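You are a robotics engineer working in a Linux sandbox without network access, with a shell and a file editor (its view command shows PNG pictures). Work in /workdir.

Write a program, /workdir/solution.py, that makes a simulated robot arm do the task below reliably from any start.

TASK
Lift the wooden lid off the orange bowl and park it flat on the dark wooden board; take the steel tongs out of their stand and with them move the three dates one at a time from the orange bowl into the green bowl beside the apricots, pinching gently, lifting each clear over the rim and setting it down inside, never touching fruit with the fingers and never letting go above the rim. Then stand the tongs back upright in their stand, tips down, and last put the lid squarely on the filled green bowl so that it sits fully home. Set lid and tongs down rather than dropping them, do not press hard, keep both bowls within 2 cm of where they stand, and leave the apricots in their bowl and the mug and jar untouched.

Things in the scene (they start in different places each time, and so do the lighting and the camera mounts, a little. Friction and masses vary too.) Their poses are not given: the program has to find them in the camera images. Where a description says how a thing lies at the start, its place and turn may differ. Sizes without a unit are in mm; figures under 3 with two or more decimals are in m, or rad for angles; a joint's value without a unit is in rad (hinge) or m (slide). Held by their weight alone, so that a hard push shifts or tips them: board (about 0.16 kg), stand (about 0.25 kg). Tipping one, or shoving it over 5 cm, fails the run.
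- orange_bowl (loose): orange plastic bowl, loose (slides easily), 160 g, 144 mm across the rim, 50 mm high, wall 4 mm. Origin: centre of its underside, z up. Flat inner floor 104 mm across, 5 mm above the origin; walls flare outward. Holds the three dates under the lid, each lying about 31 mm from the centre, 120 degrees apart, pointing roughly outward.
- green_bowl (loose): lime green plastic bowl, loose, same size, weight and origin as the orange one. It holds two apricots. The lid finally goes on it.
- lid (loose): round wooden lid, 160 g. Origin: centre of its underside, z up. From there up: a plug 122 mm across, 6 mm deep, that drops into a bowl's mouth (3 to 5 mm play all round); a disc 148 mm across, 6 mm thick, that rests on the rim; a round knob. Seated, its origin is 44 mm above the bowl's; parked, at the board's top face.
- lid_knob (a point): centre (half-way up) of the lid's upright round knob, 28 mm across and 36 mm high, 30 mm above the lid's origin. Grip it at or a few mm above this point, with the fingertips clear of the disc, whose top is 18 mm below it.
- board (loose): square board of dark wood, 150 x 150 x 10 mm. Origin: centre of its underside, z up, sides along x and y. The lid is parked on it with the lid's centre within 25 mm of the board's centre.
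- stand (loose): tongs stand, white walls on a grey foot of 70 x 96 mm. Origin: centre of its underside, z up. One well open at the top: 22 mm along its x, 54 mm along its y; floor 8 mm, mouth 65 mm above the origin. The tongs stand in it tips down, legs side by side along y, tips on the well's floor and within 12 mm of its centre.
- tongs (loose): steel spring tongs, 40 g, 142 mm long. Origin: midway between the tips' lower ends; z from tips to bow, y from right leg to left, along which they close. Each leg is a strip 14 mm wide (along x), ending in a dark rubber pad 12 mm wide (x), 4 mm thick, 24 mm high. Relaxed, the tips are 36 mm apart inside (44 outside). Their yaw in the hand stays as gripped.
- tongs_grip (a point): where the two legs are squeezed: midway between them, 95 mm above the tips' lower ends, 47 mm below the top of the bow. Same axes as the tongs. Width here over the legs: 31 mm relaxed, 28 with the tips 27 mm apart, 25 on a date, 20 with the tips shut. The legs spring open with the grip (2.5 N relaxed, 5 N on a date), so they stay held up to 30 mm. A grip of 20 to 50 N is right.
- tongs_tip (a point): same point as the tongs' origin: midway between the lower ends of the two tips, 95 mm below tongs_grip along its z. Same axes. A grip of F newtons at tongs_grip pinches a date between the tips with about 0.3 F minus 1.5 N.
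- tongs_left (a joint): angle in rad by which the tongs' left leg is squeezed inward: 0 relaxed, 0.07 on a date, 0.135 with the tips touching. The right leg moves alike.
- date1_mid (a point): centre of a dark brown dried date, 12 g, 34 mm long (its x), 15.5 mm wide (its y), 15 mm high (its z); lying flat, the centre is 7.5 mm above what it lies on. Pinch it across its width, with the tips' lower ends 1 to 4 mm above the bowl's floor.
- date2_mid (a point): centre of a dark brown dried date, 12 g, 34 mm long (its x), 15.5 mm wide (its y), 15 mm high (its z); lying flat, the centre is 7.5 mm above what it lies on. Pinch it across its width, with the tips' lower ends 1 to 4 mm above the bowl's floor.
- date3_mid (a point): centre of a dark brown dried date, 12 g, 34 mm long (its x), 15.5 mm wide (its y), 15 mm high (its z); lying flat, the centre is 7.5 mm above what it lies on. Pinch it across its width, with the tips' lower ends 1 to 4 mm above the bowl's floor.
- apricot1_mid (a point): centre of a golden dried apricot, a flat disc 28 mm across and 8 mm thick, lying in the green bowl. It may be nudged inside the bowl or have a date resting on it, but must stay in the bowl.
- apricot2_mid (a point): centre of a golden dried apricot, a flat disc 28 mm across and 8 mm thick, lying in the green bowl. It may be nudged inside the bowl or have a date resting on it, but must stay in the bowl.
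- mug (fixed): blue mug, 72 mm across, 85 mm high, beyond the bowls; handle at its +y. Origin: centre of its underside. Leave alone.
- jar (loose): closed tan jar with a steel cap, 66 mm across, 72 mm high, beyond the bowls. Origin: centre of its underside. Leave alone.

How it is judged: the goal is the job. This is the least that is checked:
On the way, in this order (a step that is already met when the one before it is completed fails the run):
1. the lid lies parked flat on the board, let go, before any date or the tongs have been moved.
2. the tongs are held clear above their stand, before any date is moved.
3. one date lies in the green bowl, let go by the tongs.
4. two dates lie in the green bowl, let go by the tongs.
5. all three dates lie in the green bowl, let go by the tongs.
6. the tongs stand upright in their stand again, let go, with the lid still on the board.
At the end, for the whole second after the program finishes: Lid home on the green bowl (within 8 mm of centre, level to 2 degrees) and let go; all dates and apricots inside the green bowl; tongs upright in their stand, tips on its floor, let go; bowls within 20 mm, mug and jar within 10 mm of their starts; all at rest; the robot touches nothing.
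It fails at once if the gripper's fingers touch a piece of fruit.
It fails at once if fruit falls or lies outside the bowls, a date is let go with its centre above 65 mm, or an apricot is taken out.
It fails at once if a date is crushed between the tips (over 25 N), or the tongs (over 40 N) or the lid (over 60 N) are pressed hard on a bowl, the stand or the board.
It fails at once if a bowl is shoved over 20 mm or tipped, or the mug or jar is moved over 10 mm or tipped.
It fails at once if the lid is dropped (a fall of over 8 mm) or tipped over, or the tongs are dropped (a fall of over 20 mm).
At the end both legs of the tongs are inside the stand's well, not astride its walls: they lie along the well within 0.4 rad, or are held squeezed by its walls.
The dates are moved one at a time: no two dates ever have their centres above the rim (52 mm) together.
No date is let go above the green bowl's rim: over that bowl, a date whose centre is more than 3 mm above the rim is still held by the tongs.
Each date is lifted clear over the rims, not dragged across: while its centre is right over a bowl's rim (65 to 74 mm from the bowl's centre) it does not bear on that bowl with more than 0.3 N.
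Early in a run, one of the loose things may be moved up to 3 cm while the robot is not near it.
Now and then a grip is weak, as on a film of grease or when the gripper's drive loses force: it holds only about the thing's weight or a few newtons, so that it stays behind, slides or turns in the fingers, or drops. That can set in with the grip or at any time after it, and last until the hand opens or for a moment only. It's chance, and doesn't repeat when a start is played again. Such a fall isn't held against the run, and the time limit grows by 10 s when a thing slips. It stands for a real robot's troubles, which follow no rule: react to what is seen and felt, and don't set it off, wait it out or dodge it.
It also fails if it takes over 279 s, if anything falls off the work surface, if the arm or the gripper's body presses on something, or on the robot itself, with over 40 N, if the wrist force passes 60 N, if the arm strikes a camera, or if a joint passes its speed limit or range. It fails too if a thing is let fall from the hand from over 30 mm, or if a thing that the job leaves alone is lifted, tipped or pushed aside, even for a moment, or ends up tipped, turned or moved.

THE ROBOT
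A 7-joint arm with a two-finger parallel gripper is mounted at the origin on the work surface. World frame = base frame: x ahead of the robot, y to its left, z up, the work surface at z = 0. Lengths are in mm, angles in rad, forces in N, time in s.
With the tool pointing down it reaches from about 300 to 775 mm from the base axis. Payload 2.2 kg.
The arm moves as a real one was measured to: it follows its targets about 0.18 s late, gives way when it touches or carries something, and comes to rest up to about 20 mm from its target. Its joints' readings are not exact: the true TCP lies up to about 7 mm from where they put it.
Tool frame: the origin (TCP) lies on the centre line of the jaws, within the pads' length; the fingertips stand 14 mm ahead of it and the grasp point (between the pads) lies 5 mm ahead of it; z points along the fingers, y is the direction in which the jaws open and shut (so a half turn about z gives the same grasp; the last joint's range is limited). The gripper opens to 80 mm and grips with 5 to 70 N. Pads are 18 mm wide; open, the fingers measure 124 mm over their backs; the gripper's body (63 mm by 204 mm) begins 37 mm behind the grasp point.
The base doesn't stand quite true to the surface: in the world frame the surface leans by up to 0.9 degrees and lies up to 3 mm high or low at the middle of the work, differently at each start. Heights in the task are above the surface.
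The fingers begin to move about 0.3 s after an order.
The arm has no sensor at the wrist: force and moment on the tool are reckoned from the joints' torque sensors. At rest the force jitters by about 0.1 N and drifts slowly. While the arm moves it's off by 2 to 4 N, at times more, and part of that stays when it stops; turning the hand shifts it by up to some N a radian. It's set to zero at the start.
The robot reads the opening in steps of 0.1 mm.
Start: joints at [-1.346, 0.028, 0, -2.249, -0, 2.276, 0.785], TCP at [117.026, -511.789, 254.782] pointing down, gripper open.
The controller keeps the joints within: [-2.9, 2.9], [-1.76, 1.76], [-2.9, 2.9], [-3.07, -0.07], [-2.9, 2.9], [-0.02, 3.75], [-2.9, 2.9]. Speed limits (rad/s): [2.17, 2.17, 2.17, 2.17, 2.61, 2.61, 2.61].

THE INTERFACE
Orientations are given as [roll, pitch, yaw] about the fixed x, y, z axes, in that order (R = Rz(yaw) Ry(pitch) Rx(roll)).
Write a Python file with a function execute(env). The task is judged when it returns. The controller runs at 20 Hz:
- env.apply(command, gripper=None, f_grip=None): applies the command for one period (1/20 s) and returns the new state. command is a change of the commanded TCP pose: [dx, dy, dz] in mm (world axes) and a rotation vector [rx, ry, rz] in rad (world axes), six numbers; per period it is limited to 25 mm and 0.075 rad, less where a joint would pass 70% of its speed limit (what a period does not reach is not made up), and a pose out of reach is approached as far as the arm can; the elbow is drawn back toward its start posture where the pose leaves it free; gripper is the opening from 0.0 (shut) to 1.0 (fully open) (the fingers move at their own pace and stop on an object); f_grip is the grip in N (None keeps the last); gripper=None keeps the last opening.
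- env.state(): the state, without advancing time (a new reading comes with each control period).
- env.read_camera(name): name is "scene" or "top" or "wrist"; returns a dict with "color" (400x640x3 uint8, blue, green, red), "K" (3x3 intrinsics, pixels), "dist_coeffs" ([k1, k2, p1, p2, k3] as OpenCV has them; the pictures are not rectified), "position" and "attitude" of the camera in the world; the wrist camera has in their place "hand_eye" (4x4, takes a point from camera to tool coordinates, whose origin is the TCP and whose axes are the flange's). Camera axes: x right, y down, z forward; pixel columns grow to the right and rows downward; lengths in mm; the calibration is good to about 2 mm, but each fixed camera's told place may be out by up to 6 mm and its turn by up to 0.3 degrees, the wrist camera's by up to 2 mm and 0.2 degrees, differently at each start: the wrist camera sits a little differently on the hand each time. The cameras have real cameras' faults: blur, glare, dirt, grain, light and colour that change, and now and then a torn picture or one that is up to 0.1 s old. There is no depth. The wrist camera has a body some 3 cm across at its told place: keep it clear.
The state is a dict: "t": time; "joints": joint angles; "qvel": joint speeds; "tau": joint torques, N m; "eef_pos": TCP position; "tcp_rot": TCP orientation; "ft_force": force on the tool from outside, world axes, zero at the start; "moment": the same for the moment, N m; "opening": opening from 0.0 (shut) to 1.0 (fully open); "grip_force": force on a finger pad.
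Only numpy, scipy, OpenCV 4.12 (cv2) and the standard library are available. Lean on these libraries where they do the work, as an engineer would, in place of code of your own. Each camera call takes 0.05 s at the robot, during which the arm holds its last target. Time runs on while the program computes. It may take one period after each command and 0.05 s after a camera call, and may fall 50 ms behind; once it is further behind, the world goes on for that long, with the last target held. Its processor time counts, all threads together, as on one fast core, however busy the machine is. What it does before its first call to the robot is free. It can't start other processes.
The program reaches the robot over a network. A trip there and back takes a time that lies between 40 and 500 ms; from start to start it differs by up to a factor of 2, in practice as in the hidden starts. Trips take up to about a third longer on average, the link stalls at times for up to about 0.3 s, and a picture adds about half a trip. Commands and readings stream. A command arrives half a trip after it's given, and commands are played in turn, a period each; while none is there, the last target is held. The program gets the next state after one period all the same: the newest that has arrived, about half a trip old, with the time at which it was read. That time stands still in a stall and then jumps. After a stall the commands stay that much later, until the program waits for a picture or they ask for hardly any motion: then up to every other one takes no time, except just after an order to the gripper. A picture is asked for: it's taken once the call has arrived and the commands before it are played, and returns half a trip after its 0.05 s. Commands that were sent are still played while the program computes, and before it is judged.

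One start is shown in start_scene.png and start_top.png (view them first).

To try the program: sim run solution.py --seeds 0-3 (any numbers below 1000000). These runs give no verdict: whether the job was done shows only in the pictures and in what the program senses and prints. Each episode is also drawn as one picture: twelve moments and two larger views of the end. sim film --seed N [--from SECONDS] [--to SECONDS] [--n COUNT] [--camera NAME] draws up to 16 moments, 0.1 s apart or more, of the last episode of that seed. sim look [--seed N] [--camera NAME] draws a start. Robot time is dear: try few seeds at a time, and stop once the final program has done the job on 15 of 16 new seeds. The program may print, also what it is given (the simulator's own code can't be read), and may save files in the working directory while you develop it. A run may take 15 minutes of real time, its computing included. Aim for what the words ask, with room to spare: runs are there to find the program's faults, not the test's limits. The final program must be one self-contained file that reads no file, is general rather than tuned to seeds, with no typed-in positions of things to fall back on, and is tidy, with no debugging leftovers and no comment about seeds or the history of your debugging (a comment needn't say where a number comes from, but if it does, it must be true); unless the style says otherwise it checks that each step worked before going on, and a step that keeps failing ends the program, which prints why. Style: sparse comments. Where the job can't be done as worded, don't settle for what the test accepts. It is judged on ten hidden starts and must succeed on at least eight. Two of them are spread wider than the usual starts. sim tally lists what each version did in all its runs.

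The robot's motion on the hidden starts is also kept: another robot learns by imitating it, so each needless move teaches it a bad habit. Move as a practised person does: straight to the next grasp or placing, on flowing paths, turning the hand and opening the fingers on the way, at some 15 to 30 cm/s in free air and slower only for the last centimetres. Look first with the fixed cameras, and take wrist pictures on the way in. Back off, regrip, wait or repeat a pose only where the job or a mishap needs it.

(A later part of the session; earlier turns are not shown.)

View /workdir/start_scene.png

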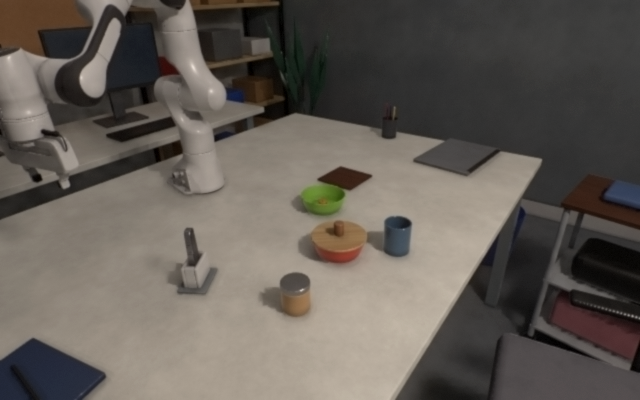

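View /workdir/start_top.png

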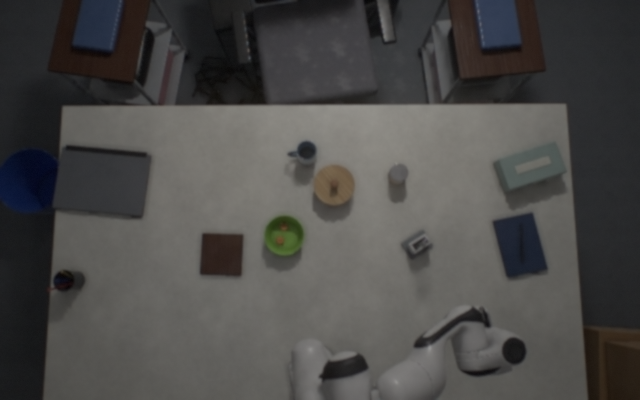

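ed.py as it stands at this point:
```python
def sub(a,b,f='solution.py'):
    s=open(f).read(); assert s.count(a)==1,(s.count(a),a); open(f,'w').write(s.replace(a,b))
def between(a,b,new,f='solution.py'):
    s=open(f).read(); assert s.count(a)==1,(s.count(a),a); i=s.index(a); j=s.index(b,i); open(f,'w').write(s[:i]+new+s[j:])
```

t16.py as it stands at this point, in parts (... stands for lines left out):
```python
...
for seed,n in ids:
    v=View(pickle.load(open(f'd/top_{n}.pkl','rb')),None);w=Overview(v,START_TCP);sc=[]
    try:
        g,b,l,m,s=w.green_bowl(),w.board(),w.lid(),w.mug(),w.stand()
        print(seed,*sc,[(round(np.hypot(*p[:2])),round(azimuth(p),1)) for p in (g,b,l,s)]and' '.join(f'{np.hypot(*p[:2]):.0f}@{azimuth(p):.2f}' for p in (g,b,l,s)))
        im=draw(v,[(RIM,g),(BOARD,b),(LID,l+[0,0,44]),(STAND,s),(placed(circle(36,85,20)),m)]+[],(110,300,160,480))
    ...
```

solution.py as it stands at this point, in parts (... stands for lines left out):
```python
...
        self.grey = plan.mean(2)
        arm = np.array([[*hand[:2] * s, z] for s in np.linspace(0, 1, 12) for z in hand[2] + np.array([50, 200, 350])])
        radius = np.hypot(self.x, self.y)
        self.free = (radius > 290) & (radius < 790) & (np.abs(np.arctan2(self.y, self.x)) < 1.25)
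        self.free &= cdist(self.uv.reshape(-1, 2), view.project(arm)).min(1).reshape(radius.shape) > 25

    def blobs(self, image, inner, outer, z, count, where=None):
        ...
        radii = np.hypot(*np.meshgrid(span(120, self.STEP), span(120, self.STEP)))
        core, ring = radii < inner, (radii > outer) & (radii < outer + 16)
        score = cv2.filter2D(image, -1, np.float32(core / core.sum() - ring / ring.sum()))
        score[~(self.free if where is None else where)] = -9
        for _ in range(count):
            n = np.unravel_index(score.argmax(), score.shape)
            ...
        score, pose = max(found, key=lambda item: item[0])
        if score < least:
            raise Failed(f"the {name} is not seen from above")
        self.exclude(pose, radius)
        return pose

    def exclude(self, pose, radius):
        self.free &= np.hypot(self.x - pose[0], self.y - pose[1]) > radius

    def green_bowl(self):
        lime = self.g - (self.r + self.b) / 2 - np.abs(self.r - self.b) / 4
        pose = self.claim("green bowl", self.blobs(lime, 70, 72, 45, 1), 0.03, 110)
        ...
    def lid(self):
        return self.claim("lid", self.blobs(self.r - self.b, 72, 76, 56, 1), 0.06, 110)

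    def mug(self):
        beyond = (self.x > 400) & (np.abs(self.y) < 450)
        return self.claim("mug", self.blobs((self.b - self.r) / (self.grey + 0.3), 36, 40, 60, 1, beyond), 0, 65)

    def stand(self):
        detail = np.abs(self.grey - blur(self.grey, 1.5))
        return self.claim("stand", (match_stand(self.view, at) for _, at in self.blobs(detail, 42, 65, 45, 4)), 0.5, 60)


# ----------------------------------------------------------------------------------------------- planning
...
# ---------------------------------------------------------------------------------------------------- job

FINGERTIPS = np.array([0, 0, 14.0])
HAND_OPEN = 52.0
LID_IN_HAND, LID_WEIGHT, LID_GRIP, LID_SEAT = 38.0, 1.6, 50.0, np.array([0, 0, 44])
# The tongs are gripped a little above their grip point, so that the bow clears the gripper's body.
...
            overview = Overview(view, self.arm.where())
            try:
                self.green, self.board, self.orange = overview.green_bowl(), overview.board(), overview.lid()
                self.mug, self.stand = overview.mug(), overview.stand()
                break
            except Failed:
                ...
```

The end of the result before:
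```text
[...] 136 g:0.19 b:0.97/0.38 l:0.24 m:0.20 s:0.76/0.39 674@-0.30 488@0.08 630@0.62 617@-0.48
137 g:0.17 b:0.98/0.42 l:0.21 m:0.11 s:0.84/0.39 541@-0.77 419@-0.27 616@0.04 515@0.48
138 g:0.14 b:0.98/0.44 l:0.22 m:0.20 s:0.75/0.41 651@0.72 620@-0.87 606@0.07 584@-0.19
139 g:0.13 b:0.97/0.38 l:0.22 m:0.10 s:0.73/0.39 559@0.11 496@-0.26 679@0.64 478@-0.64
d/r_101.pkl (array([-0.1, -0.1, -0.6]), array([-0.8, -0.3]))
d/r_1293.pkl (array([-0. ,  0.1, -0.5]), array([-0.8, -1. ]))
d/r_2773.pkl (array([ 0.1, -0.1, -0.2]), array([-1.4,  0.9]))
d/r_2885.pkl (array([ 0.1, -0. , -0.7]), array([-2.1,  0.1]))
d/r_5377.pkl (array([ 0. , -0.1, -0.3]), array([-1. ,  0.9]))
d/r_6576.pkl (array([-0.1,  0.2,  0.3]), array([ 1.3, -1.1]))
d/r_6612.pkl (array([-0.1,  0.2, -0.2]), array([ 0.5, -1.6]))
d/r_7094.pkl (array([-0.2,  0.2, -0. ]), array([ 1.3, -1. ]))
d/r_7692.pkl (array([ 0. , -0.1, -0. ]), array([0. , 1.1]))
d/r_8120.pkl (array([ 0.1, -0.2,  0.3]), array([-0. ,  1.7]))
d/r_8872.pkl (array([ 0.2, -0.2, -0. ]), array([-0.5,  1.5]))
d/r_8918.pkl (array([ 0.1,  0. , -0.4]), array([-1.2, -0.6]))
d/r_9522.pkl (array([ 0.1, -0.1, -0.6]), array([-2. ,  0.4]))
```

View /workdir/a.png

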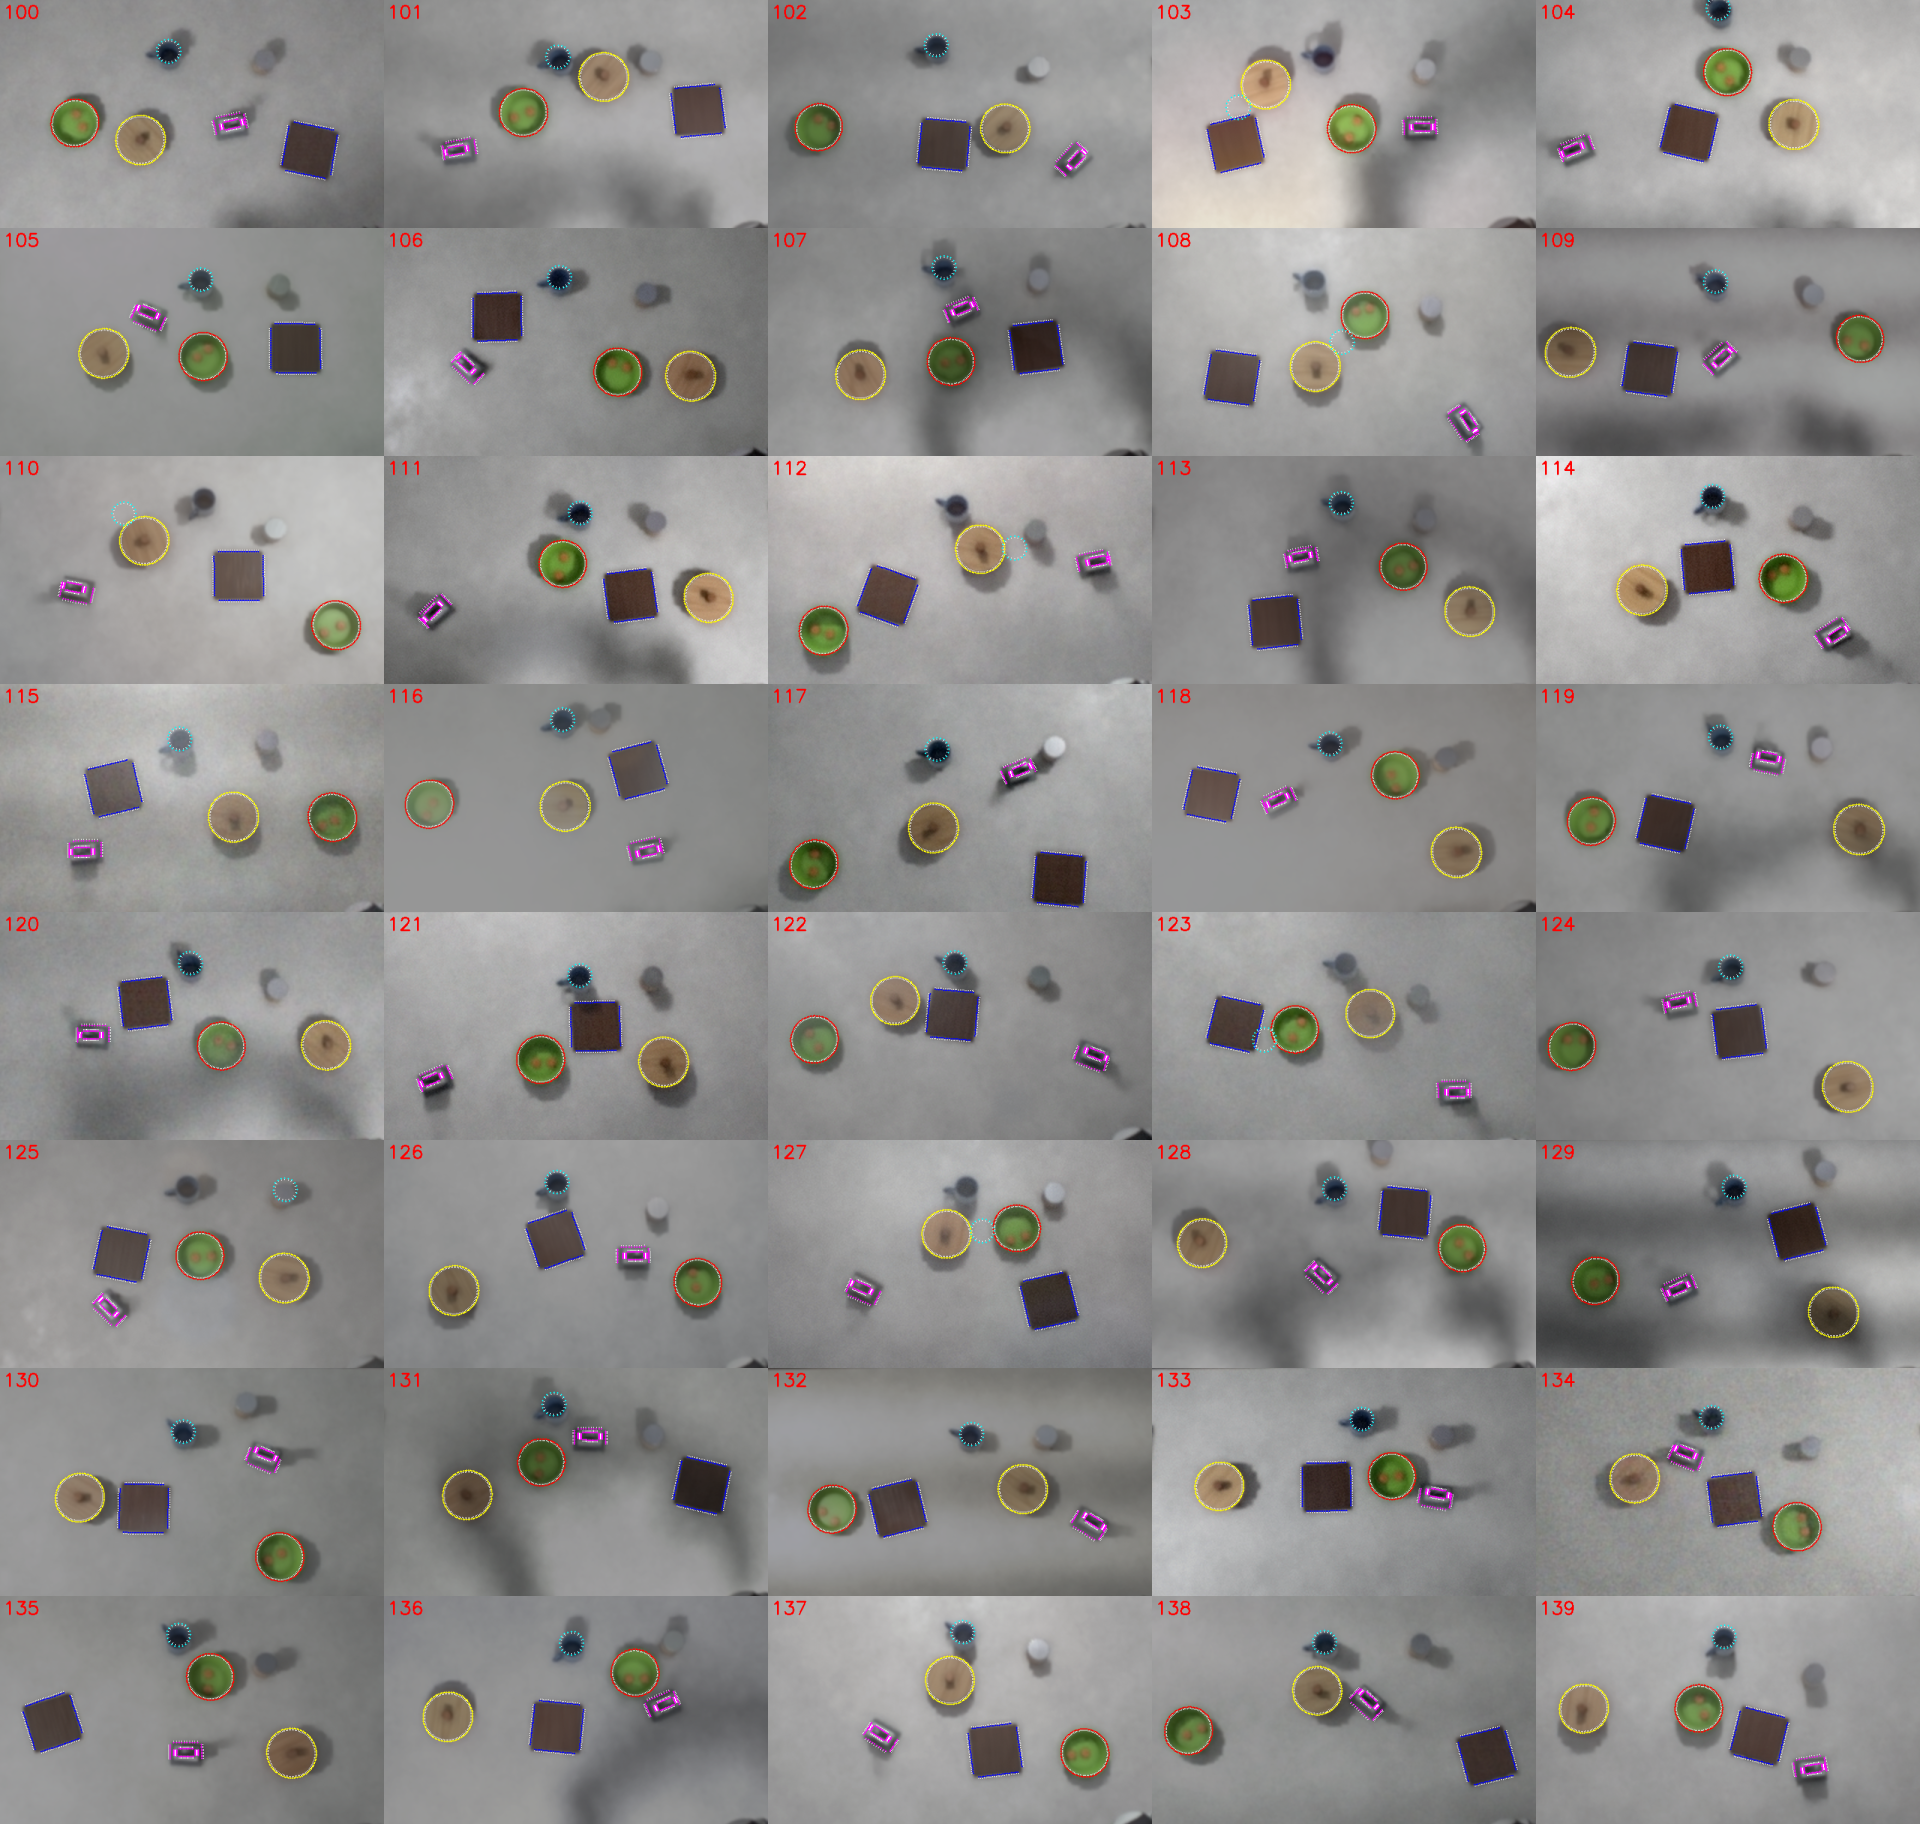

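```bash
cd /workdir; python3 - <<'E'
from ed import *
between("    def mug(self):","    def stand(self):","")
sub("45, 4)), 0.5, 60)\n",'''45, 4)), 0.5, 80)

    def mug(self):
        beyond = self.unclaimed & (self.x > 400) & (np.abs(self.y) < 450)
        dark_blue = 2 * np.maximum(self.b - self.r, 0) - self.grey + blur(self.grey, 8)
        return self.claim("mug", self.blobs(dark_blue, 36, 44, 60, 1, beyond), 0, 65)
''')
sub("        self.free = (radius > 290) & (radius < 790) & (np.abs(np.arctan2(self.y, self.x)) < 1.25)\n        self.free &=","        self.unclaimed = np.ones(radius.shape, bool)\n        self.in_reach = (radius > 290) & (radius < 790) & (np.abs(np.arctan2(self.y, self.x)) < 1.25)\n        self.in_reach &=")
sub("(self.free if where is None else where)","(self.in_reach & self.unclaimed if where is None else where)")
between("        self.exclude(pose, radius)","    def green_bowl",'''        self.unclaimed &= np.hypot(self.x - pose[0], self.y - pose[1]) > radius
        return pose

''')
s=open('solution.py').read().replace(', 110)',', 100)').replace(", 50, 4)",", HAND_RADIUS, 4)")
open('solution.py','w').write(s)
sub("self.mug, self.stand = overview.mug(), overview.stand()","self.stand, self.mug = overview.stand(), overview.mug()")
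sub("HAND_OPEN = 52.0","HAND_OPEN, HAND_RADIUS = 52.0, 75.0")
sub("g,b,l,m,s=w.green_bowl(),w.board(),w.lid(),w.mug(),w.stand()","g,b,l,s,m=w.green_bowl(),w.board(),w.lid(),w.stand(),w.mug()","t16.py")
E
cp solution.py dbg_solution.py; sed -i '/DBG/d' solution.py; OMP_NUM_THREADS=1 OPENBLAS_NUM_THREADS=1 python3 t16.py | head -40 | cut -c1-60 | paste - -; awk 'length>120{print FILENAME": "FNR": "length}' solution.py; sed -n '/^FINGERTIPS/,$p' solution.py
```

View /workdir/a.png

```text
100 g:0.17 b:0.97/0.36 l:0.23 s:0.81/0.46 m:0.61 605@0.53 59	101 g:0.17 b:0.97/0.38 l:0.24 s:0.80/0.47 m:0.55 551@0.27 66
102 g:0.15 b:0.96/0.43 l:0.22 s:0.77/0.43 m:0.53 660@0.65 46	103 g:0.16 b:0.97/0.68 l:0.27 s:0.87/0.44 m:0.46 482@-0.08 5
104 g:0.17 b:0.99/0.40 l:0.25 s:0.83/0.66 m:0.63 661@-0.04 4	105 g:0.14 b:0.99/0.44 l:0.25 s:0.79/0.39 m:0.47 510@-0.06 6
106 g:0.20 b:0.99/0.33 l:0.34 s:0.84/0.48 m:0.77 473@-0.31 6	107 g:0.13 b:0.99/0.42 l:0.26 s:0.78/0.47 m:0.58 477@-0.04 5
108 g:0.12 b:0.98/0.40 l:0.22 s:0.79/0.53 m:0.36 649@-0.12 5	109 g:0.14 b:0.98/0.36 l:0.27 s:0.81/0.52 m:0.62 712@-0.68 4
110 g:0.10 b:0.96/0.40 l:0.23 s:0.88/0.53 m:0.38 571@-0.86 5	111 g:0.19 b:0.99/0.41 l:0.30 s:0.81/0.47 m:0.69 574@0.00 51
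112 g:0.17 b:0.98/0.45 l:0.26 s:0.82/0.42 m:0.46 519@0.83 50	113 g:0.15 b:0.97/0.40 l:0.24 s:0.78/0.49 m:0.61 597@-0.31 4
114 g:0.19 b:1.00/0.41 l:0.31 s:0.72/0.45 m:0.64 538@-0.36 5	115 g:0.12 b:0.93/0.40 l:0.17 s:0.81/0.40 m:0.31 636@-0.76 6
116 g:0.10 b:0.90/0.30 l:0.15 s:0.81/0.47 m:0.51 667@0.67 64	117 g:0.18 b:1.00/0.69 l:0.26 s:0.67/0.48 m:0.72 560@0.87 43
118 g:0.16 b:0.89/0.31 l:0.23 s:0.78/0.50 m:0.54 612@-0.26 6	119 g:0.16 b:0.99/0.44 l:0.21 s:0.85/0.49 m:0.68 625@0.72 50
120 g:0.12 b:0.99/0.35 l:0.27 s:0.82/0.51 m:0.71 504@-0.25 6	121 g:0.16 b:0.99/0.49 l:0.30 s:0.83/0.47 m:0.67 463@0.15 56
122 g:0.11 b:0.91/0.40 l:0.20 s:0.80/0.50 m:0.57 650@0.71 56	123 g:0.16 b:0.99/0.40 l:0.15 s:0.74/0.44 m:0.30 553@0.23 64
124 g:0.16 b:0.98/0.39 l:0.24 s:0.85/0.48 m:0.59 684@0.74 55	125 g:0.15 b:0.95/0.39 l:0.22 s:0.78/0.47 m:0.31 519@-0.07 5
126 g:0.15 b:0.91/0.44 l:0.22 s:0.84/0.52 m:0.54 587@-0.73 5	127 g:0.13 b:0.99/0.40 l:0.23 s:0.78/0.41 m:0.39 673@-0.30 5
128 g:0.16 b:0.98/0.33 l:0.27 s:0.78/0.50 m:0.65 665@-0.62 6	129 g:0.21 b:0.99/0.44 l:0.15 s:0.86/0.50 m:0.70 626@0.69 66
130 g:0.17 b:0.82/0.53 l:0.20 s:0.80/0.39 m:0.67 449@-0.71 4	131 g:0.16 b:0.99/0.45 l:0.23 s:0.79/0.50 m:0.69 589@0.16 65
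132 g:0.12 b:0.98/0.44 l:0.21 s:0.82/0.51 m:0.65 621@0.64 53	133 g:0.18 b:1.00/0.47 l:0.27 s:0.73/0.49 m:0.75 605@-0.25 5
134 g:0.12 b:0.97/0.33 l:0.23 s:0.78/0.59 m:0.59 475@-0.54 4	135 g:0.15 b:0.98/0.38 l:0.27 s:0.84/0.46 m:0.57 659@-0.14 6
136 g:0.19 b:0.97/0.38 l:0.24 s:0.76/0.46 m:0.66 674@-0.30 4	137 g:0.17 b:0.98/0.42 l:0.21 s:0.84/0.39 m:0.48 541@-0.77 4
138 g:0.14 b:0.98/0.44 l:0.22 s:0.75/0.47 m:0.68 651@0.72 62	139 g:0.13 b:0.97/0.38 l:0.22 s:0.73/0.50 m:0.55 559@0.11 49
solution.py: 159: 121
solution.py: 441: 123
solution.py: 462: 125
solution.py: 479: 131
solution.py: 601: 126
FINGERTIPS = np.array([0, 0, 14.0])
HAND_OPEN, HAND_RADIUS = 52.0, 75.0
LID_IN_HAND, LID_WEIGHT, LID_GRIP, LID_SEAT = 38.0, 1.6, 50.0, np.array([0, 0, 44])
# The tongs are gripped a little above their grip point, so that the bow clears the gripper's body.
TONGS_IN_HAND, TONGS_WEIGHT, TONGS_GRIP = 113.5, 0.4, 32.0
TONGS_WIDE, TONGS_NARROW, ON_DATE = 28.7, 27.5, (24.2, 27.0)
WELL_FLOOR, BOWL_FLOOR, PINCH_HEIGHT = 8.0, 5.0, 3.0
OVER_THINGS, OVER_TONGS = 98.0, 168.0
TRIES = 4


class Job:
    def __init__(self, env):
        self.arm = Arm(env)
        self.arm.work_with(FINGERTIPS)
        self.tongs_in_stand, self.tips_seen, self.tongs_shifted = True, False, False
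        self.dates_left, self.dates_placed = [], []
        self.date_lost_at, self.stray_date, self.pinch_height = None, None, None
        self.lid_seen, self.regrip_yaws = False, None

    def run(self):
        self.survey()
        self.move_lid(self.park_lid)
        self.move_dates()
        self.move_lid(self.close_bowl)

    def note(self, text):
        print(f"{self.arm.state['t']:5.1f} s  {text}")

    def see(self, what, find):
        """Looks with the wrist camera until find() gives a result, changing the viewpoint a little each time."""
        for attempt in range(TRIES):
            if attempt:
                self.note(f"{what} not recognised, looking again")
                back = yawed(np.array([-8, 0, 8]), self.arm.pose[3])
                self.arm.travel(self.arm.pose + np.r_[back, 0], 0)
            found = find(self.arm.look())
            if found is not None:
                return found
        raise Failed(f"cannot find {what}")

    def survey(self):
        for attempt in range(TRIES):
            view = self.arm.look("top")
            overview = Overview(view, self.arm.where())
            try:
                self.green, self.board, self.orange = overview.green_bowl(), overview.board(), overview.lid()
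                self.stand, self.mug = overview.stand(), overview.mug()
                break
            except Failed:
                if attempt == TRIES - 1:
                    raise
        self.lid = self.orange + LID_SEAT
        self.apricots = [at for at, _ in find_apricots(view, self.green)]

    def table_height(self, pos):
        known = np.array([self.orange, self.green, self.stand[:3], self.board[:3]])
        weights = 1 / (cdist([pos[:2]], known[:, :2])[0] ** 2 + 1)
        return np.average(known[:, 2], weights=weights)

    def travel(self, goal, radius, slack=8.0):
        """Moves the work point, which has things within `radius` around it, over whatever lies in the way."""
        path = np.linspace(self.arm.pose[:2], goal[:2], 60)
        by_tongs = self.tongs_in_stand and cdist(path, [self.stand[:2]]).min() < radius + 65
        clear = (OVER_TONGS if by_tongs else OVER_THINGS) + max(self.table_height(path[0]), self.table_height(goal))
        self.arm.travel(goal, clear, slack)

    def release(self, clear_at):
        self.arm.let_go(HAND_OPEN, clear_at)
        self.arm.work_with(FINGERTIPS)

    # The lid

    def lid_yaw(self, pos, yaws=None):
        return roomy_yaw(self.arm.pose, pos, yaws, [(self.stand, 35), (self.mug, 55)])

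    def move_lid(self, put):
        for _ in range(TRIES):
            try:
                self.take_lid()
                if put():
                    return
            except Slipped as slip:
                self.note("the lid slipped")
                self.release(0)
                self.find_lid_again(slip.place)
        raise Failed("the lid could not be moved")

    def take_lid(self):
        arm = self.arm
        arm.fingers(HAND_OPEN, LID_GRIP)
        if self.regrip_yaws is None:
            yaw = self.lid_yaw(self.lid)
            self.travel(np.r_[self.lid + [0, 0, 125], yaw], HAND_RADIUS, 4)
            lid = self.see("the lid", lambda view: find_disc(view, view.red, LID, self.lid, 54))
            if not self.lid_seen:
                # The overhead camera's error is much the same for everything it saw.
                for thing in (self.orange, self.green, self.board, self.stand, self.mug):
                    thing[:3] += lid - self.lid
            self.lid, self.lid_seen = lid, True
        else:
            yaw, self.regrip_yaws = self.lid_yaw(self.lid, self.regrip_yaws), None
        arm.work_with([0, 0, LID_IN_HAND])
        arm.lower(np.r_[self.lid, yaw], 45, grip=(0, LID_GRIP))
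        if not arm.wait_for(lambda: arm.opening < 31 and arm.fingers_stopped(), 40) or arm.opening < 24:
            raise Slipped(self.lid)
        arm.held, arm.load = lambda: arm.opening > 22, LID_WEIGHT
        self.note("lid gripped")

    def find_lid_again(self, lost_at):
        below = np.r_[lost_at[:2], self.table_height(lost_at)]
        self.travel(np.r_[below + [0, 0, 190], self.lid_yaw(below)], HAND_RADIUS, 4)
        self.lid, slope = self.see("the fallen lid", lambda view: find_fallen_lid(view, below))
        # Jaws that close along a leaning lid's slope bring it level.
        leaning = np.linalg.norm(slope) > 0.08
        self.regrip_yaws = azimuth(slope) + np.array([-np.pi, np.pi]) / 2 if leaning else span(3.1, 0.1)

    def hover_with_lid(self, pos, yaws=None):
        """Stops a little short of pos, where the wrist camera sees past the lid."""
        yaw = self.lid_yaw(pos, yaws)
        self.travel(np.r_[pos[:3] + yawed(np.array([-25, 0, OVER_THINGS]), yaw), yaw], 76)
        return yaw

    def measure_lid(self, view):
        """Finds the lid in the hand, and blanks it out of the view."""
        def model(at):
            return view.in_world(LID(np.zeros(3)) * [1, -1, -1] + at)

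        nominal = np.array([0, 0, LID_IN_HAND])
        _, at = view.search(view.red, model, nominal, {0: span(8, 1), 1: span(4, 1), 2: np.arange(-6, 23, 2)}, 4, 0.2)
        share, at = view.fit(view.red, model, at, [5, 5, 5], (10, 5, 4), 0.08)
        if share > 0.35:
            self.arm.work_with(at)
        view.hide(view.in_world(np.vstack([circle(77.5, -12), circle(77.5, -6)]) + self.arm.point))

    def park_lid(self):
        def find(view):
            self.measure_lid(view)
            grid = {0: span(42, 2), 1: span(42, 2), 3: span(0.24, 0.08)}
            _, pose = view.search(view.shade, BOARD, self.board, grid, 2.5, 0.3)
            share, pose = view.fit(view.shade, BOARD, pose, [4, 4, 0.01, 0.1], (6, 4), 0.2)
            sides = sample(view.visible, view.edges(BOARD, pose)[0]).reshape(2, 2, -1).sum((0, 2))
            return pose if share > 0.5 and sides.min() >= 3 else None

        # With a corner of the board ahead, two of its sides show past the lid.
        corners = np.add.outer(self.board[3] + np.pi / 4 + np.arange(4) * np.pi / 2, span(0.2, 0.1)).ravel()
        yaw = self.hover_with_lid(self.board, corners)
        self.board = self.see("the board", find)
        rest = self.arm.set_down(np.r_[self.board[:3] + [0, 0, 10], yaw], 65, doubt=9)
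        self.lid = self.arm.where()
        if rest > 20:
            raise Failed("something is in the lid's way")
        self.board[2] = self.lid[2] - 10
        self.release(36)
        self.note("lid parked")
        return True

    def close_bowl(self):
        def find(view):
            self.measure_lid(view)
            _, pose = view.search(view.green, RIM, self.green, {0: span(18, 1), 1: span(18, 1), 2: [0]}, 2.5, 0.2)
            share, pose = view.fit(view.green, RIM, pose, [3, 3, 0.3], (6, 3), 0.1)
            return pose if share > 0.5 else None

        arm = self.arm
        for _ in range(TRIES):
            yaw = self.hover_with_lid(self.green)
            self.green = self.see("the green bowl", find)
            seat = self.green + LID_SEAT
            if arm.set_down(np.r_[seat, yaw], 20, doubt=3.5) < 3.5:
                break
            self.note("the lid is not home")
            arm.touching = False
        else:
            raise Failed("the lid does not go home")
        self.release(36)
        arm.travel(arm.pose + [0, 0, 85, 0], 0)
        self.lid = self.see("the lid", lambda view: find_disc(view, view.red, LID, seat, 18))
        off_centre = np.linalg.norm((self.lid - seat)[:2])
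        self.note(f"lid on the green bowl, {off_centre:.1f} mm from where it was aimed")
        return off_centre < 7 and self.lid[2] - seat[2] < 4

    # The tongs

    def holding_tongs(self):
        return self.arm.state["grip_force"] > 0.8 and self.arm.opening > 18

    def holding_date(self):
        return ON_DATE[0] < self.arm.opening < ON_DATE[1] and self.holding_tongs()

    def squeeze(self):
        arm = self.arm
        arm.fingers(0, TONGS_GRIP)
        return arm.wait_for(lambda: arm.opening < ON_DATE[1] and arm.fingers_stopped(), 40)

    def relax(self):
        arm = self.arm
        arm.fingers(TONGS_WIDE, TONGS_GRIP)
        arm.wait_for(lambda: arm.opening > TONGS_WIDE - 0.5 and arm.fingers_stopped(), 30)

    def take_tongs(self):
        def find(view):
            stand = find_stand(view, self.stand, 44)
            tongs = None if stand is None else find_standing_tongs(view, stand)
            return None if tongs is None else (stand, tongs)

        arm = self.arm
        self.stand[3] = jaw_yaw(arm.pose, self.stand, self.stand[3])
        self.travel(self.stand + [0, 0, 205, 0], HAND_RADIUS, 4)
        self.stand, tongs = self.see("the tongs in their stand", find)
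        arm.work_with([0, 0, TONGS_IN_HAND])
        arm.lower(tongs, 45, grip=(TONGS_WIDE, TONGS_GRIP))
        arm.hold(3)
        stand = find_stand(arm.look(), self.stand, 6)
        if stand is not None and abs(stand[2] - self.stand[2]) < 5:
            self.stand = stand
        if not arm.wait_for(lambda: self.holding_tongs() and arm.fingers_stopped(), 40):
            raise Slipped(tongs[:3])
        arm.work_with([0, 0, tool_pose(arm.state)[0][2] - self.stand[2] - WELL_FLOOR])
        arm.held, arm.load = self.holding_tongs, TONGS_WEIGHT
        self.tongs_in_stand = self.tips_seen = self.tongs_shifted = False
        self.note("tongs gripped")

    def measure_tips(self, view):
        """Updates where the tips are in the hand, and blanks the tongs out of the view."""
        tip, on_date = self.arm.point, self.pinch_height is not None
        model, leeway = held_tongs(view, on_date), 2.4 if self.tips_seen else 4.8
        near, start = view.search(view.shade, model, tip, {0: span(leeway, 0.6), 1: span(4.8, 0.6), 2: [0]}, 1.2, 0.4)
        far, moved = view.search(view.shade, model, tip, {0: span(24, 0.6), 1: span(18, 0.6), 2: [0]}, 1.2, 0.4)
        shifted = far > max(0.42, near + 0.08)
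        share, fitted = view.fit(view.shade, model, moved if shifted else start, [3, 3, 0.01], (3, 3), 0.25)
        if share > 0.55 and (shifted or not on_date):
            self.arm.work_with(fitted)
            self.tips_seen = True
            if shifted:
                self.note("the tongs have shifted in the hand")
                self.tongs_shifted = True
        hide_tongs(view, self.arm.point)

    def return_tongs(self):
        def find(view):
            self.measure_tips(view)
            return find_stand(view, self.stand, 12, 0.3)

        arm = self.arm
        self.stand[3] = jaw_yaw(arm.pose, self.stand, self.stand[3])
        for _ in range(TRIES):
            self.travel(self.stand + [0, 0, OVER_THINGS + 2, 0], 25, 12)
            self.stand = self.see("the stand", find)
            rest = arm.set_down(self.stand + [0, 0, WELL_FLOOR, 0], 68)
            if rest < (22 if self.tongs_shifted else 8):
                break
            self.note("the tongs are not on the well's floor")
            arm.touching = False
        else:
            raise Failed("the tongs do not go into their stand")
        self.release(40)
        self.tongs_in_stand = True
        self.note("tongs in their stand")

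    # The dates

    def move_dates(self):
        mishaps = 0
        while mishaps <= 2 * TRIES:
            try:
                if self.tongs_in_stand:
                    self.take_tongs()
                elif len(self.dates_placed) == 3:
                    return self.return_tongs()
                elif self.tongs_shifted:
                    self.return_tongs()
                elif self.date_lost_at is not None:
                    self.find_lost_date()
                elif self.pick_date():
                    self.place_date()
                else:
                    mishaps += 1
            except Slipped as slip:
                mishaps += 1
                self.recover(slip.place)
        raise Failed("the grip keeps failing")

    def recover(self, lost_at):
        arm = self.arm
        arm.held, weak = None, arm.opening > ON_DATE[1]
        if self.pinch_height is not None:
            self.date_lost_at, self.pinch_height = lost_at, None
        self.relax()
        if self.holding_tongs():
            self.note("the date is not in the tongs")
            arm.held = self.holding_tongs
            self.tongs_shifted |= weak
        else:
            self.note("the tongs slipped")
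            self.release(0)
            self.tongs_in_stand = True

    def hover_with_tongs(self, aim, yaw, height=66):
        self.arm.fingers(TONGS_WIDE, TONGS_GRIP)
        leaving_stand = np.linalg.norm((self.arm.pose - self.stand)[:2]) < 30
        self.travel(np.r_[aim[:2], aim[2] + height, yaw], 25, 3 if leaving_stand else 12)

    def hover_over_bowl(self, bowl):
        """Stops short of a bowl's centre, where the tongs hide none of its floor."""
        yaw = hand_yaws(self.arm.pose, bowl)[0]
        self.hover_with_tongs(bowl + yawed(np.array([-18, 0, 0]), yaw), yaw)

    def dates_in_orange(self, view):
        self.measure_tips(view)
        bowl = find_disc(view, view.red, RIM, self.orange, 24)
        if bowl is None:
            return None
        self.orange = bowl
        return find_dates(view, bowl, view.red, 3 - len(self.dates_placed))

    def dates_in_green(self, view):
        self.measure_tips(view)
        bowl = find_disc(view, view.green, RIM, self.green, 45)
        if bowl is None:
            return None
        self.green = bowl
        for at, _ in find_apricots(view, bowl):
            view.hide(circle(15, 11) + bowl + [*at, 0])
        return find_dates(view, bowl, view.green, len(self.dates_placed) + 1)

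    def find_lost_date(self):
        def in_orange():
            self.hover_over_bowl(self.orange)
            self.dates_left = self.see("the orange bowl", self.dates_in_orange)
            return len(self.dates_left) + len(self.dates_placed) == 3

        def in_green():
            self.hover_over_bowl(self.green)
            dates = self.see("the green bowl", self.dates_in_green)
            if len(dates) <= len(self.dates_placed):
                return False
            self.dates_placed = [np.r_[date[:2] - self.green[:2], date[3]] for date in dates]
            return True

        def on_table():
            yaw = hand_yaws(self.arm.pose, below)[0]
            self.hover_with_tongs(below + yawed(np.array([-30, 0, 0]), yaw), yaw, 190)
            self.stray_date = self.stray_in(self.arm.look(), below, 150)
            return self.stray_date is not None

        below = np.r_[self.date_lost_at[:2], self.table_height(self.date_lost_at)]
        places = [(np.linalg.norm(below - self.orange), in_orange), (np.linalg.norm(below - self.green), in_green),
                  (75, on_table)]
        if not any(search() for _, search in sorted(places, key=lambda place: place[0])):
            raise Failed("cannot find the date that slipped")
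        self.date_lost_at = None

    def stray_in(self, view, centre, reach):
        hide_tongs(view, self.arm.point)
        for thing, radius, height in ((self.orange, 73, 50), (self.green, 73, 50), (self.mug, 50, 85)):
            view.hide(np.vstack([circle(radius - 15, 0), circle(radius, height)]) + thing)
        for thing, shape in ((self.board, box(80, 80, 0, 25)), (self.stand, box(37, 50, 0, 65))):
            view.hide(yawed(shape, thing[3]) + thing[:3])
        return find_stray_date(view, centre, reach)

    def pick_date(self):
        def turn_to(date):
            return abs(jaw_yaw(arm.pose, date, date[3]) - arm.pose[3])

        def hover_over(date):
            self.hover_with_tongs(date, jaw_yaw(arm.pose, date, date[3]), 54)

        def find_stray(view):
            self.measure_tips(view)
            return self.stray_in(view, self.stray_date[:3] - [0, 0, 7.5], 25)

        arm = self.arm
        if self.stray_date is not None:
            hover_over(self.stray_date)
            date = self.see("the fallen date", find_stray)
            tips = yawed(np.array([[0, -20, 0], [0, 20, 0]]), date[3]) + date[:3]
            if cdist(tips[:, :2], [self.orange[:2], self.green[:2]]).min() < 78:
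                raise Failed("the fallen date lies too close to a bowl for the tongs")
        else:
            if self.dates_left:
                hover_over(min(self.dates_left, key=turn_to))
            else:
                self.hover_over_bowl(self.orange)
            self.dates_left = self.see("the dates", lambda view: self.dates_in_orange(view) or None)
            self.dates_left.sort(key=lambda date: np.linalg.norm((date - arm.pose)[:2]) + 40 * turn_to(date))
            date = self.dates_left.pop(0)
        if self.tongs_shifted:
            return False
        floor = date[2] - 7.5
        goal = np.r_[date[:2], floor + PINCH_HEIGHT, jaw_yaw(arm.pose, date, date[3])]
        arm.lower(goal, 22)
        arrived = arm.wait_for(lambda: np.linalg.norm(arm.where() - goal[:3]) < 2, 30)
        if not (arrived and self.squeeze() and self.holding_date()):
            self.dates_left = []
            raise Slipped(goal[:3])
        self.pinch_height, self.stray_date = arm.where()[2] - floor, None
        arm.held = self.holding_date
        self.note("date pinched")
        return True

    def choose_spot(self, yaw, stay_near):
        def effort(spot):
            way = np.linalg.norm(self.green[:2] + spot[:2] - self.arm.pose[:2])
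            return stay_near * way + 40 * abs(wrap(spot[2] - yaw, np.pi))

        spot = free_spot(self.apricots, self.dates_placed, 3 - len(self.dates_placed), effort)
        return spot, np.r_[self.green + [*spot[:2], BOWL_FLOOR], jaw_yaw(self.arm.pose, self.green, spot[2])]

    def place_date(self):
        def find(view):
            self.measure_tips(view)
            view.hide(view.in_world(box(19, 9, -12, 2) + arm.point))
            bowl = find_disc(view, view.green, RIM, self.green, 45)
            if bowl is not None and not self.dates_placed:
                for at, score in find_apricots(view, bowl):
                    if score > 0.2:
                        self.apricots[cdist([at], self.apricots).argmin()] = at
            return bowl

        arm = self.arm
        _, goal = self.choose_spot(hand_yaws(arm.pose, self.green)[0], False)
        self.travel(goal + [0, 0, 68, 0], 25, 12)
        self.green = self.see("the green bowl", find)
        spot, goal = self.choose_spot(arm.pose[3], True)
        for _ in range(TRIES):
            rest = arm.set_down(goal + [0, 0, self.pinch_height, 0], 25, 9 if self.tongs_shifted else 4.5)
            if rest < 25:
                break
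            arm.touching = False
            arm.travel(arm.pose + [0, 0, 50, 0], 0)
            self.green = self.see("the green bowl", find)
            spot, goal = self.choose_spot(arm.pose[3], False)
        else:
            raise Failed("the date does not reach the green bowl's floor")
        arm.let_go(TONGS_NARROW, TONGS_NARROW - 0.4)
        arm.held, arm.load, self.pinch_height = self.holding_tongs, TONGS_WEIGHT, None
        self.dates_placed.append(spot)
        self.note(f"date {len(self.dates_placed)} set down")


def execute(env):
    cv2.setNumThreads(1)
    try:
        Job(env).run()
        print("done")
    except Failed as reason:
        print("stopped:", reason)
```

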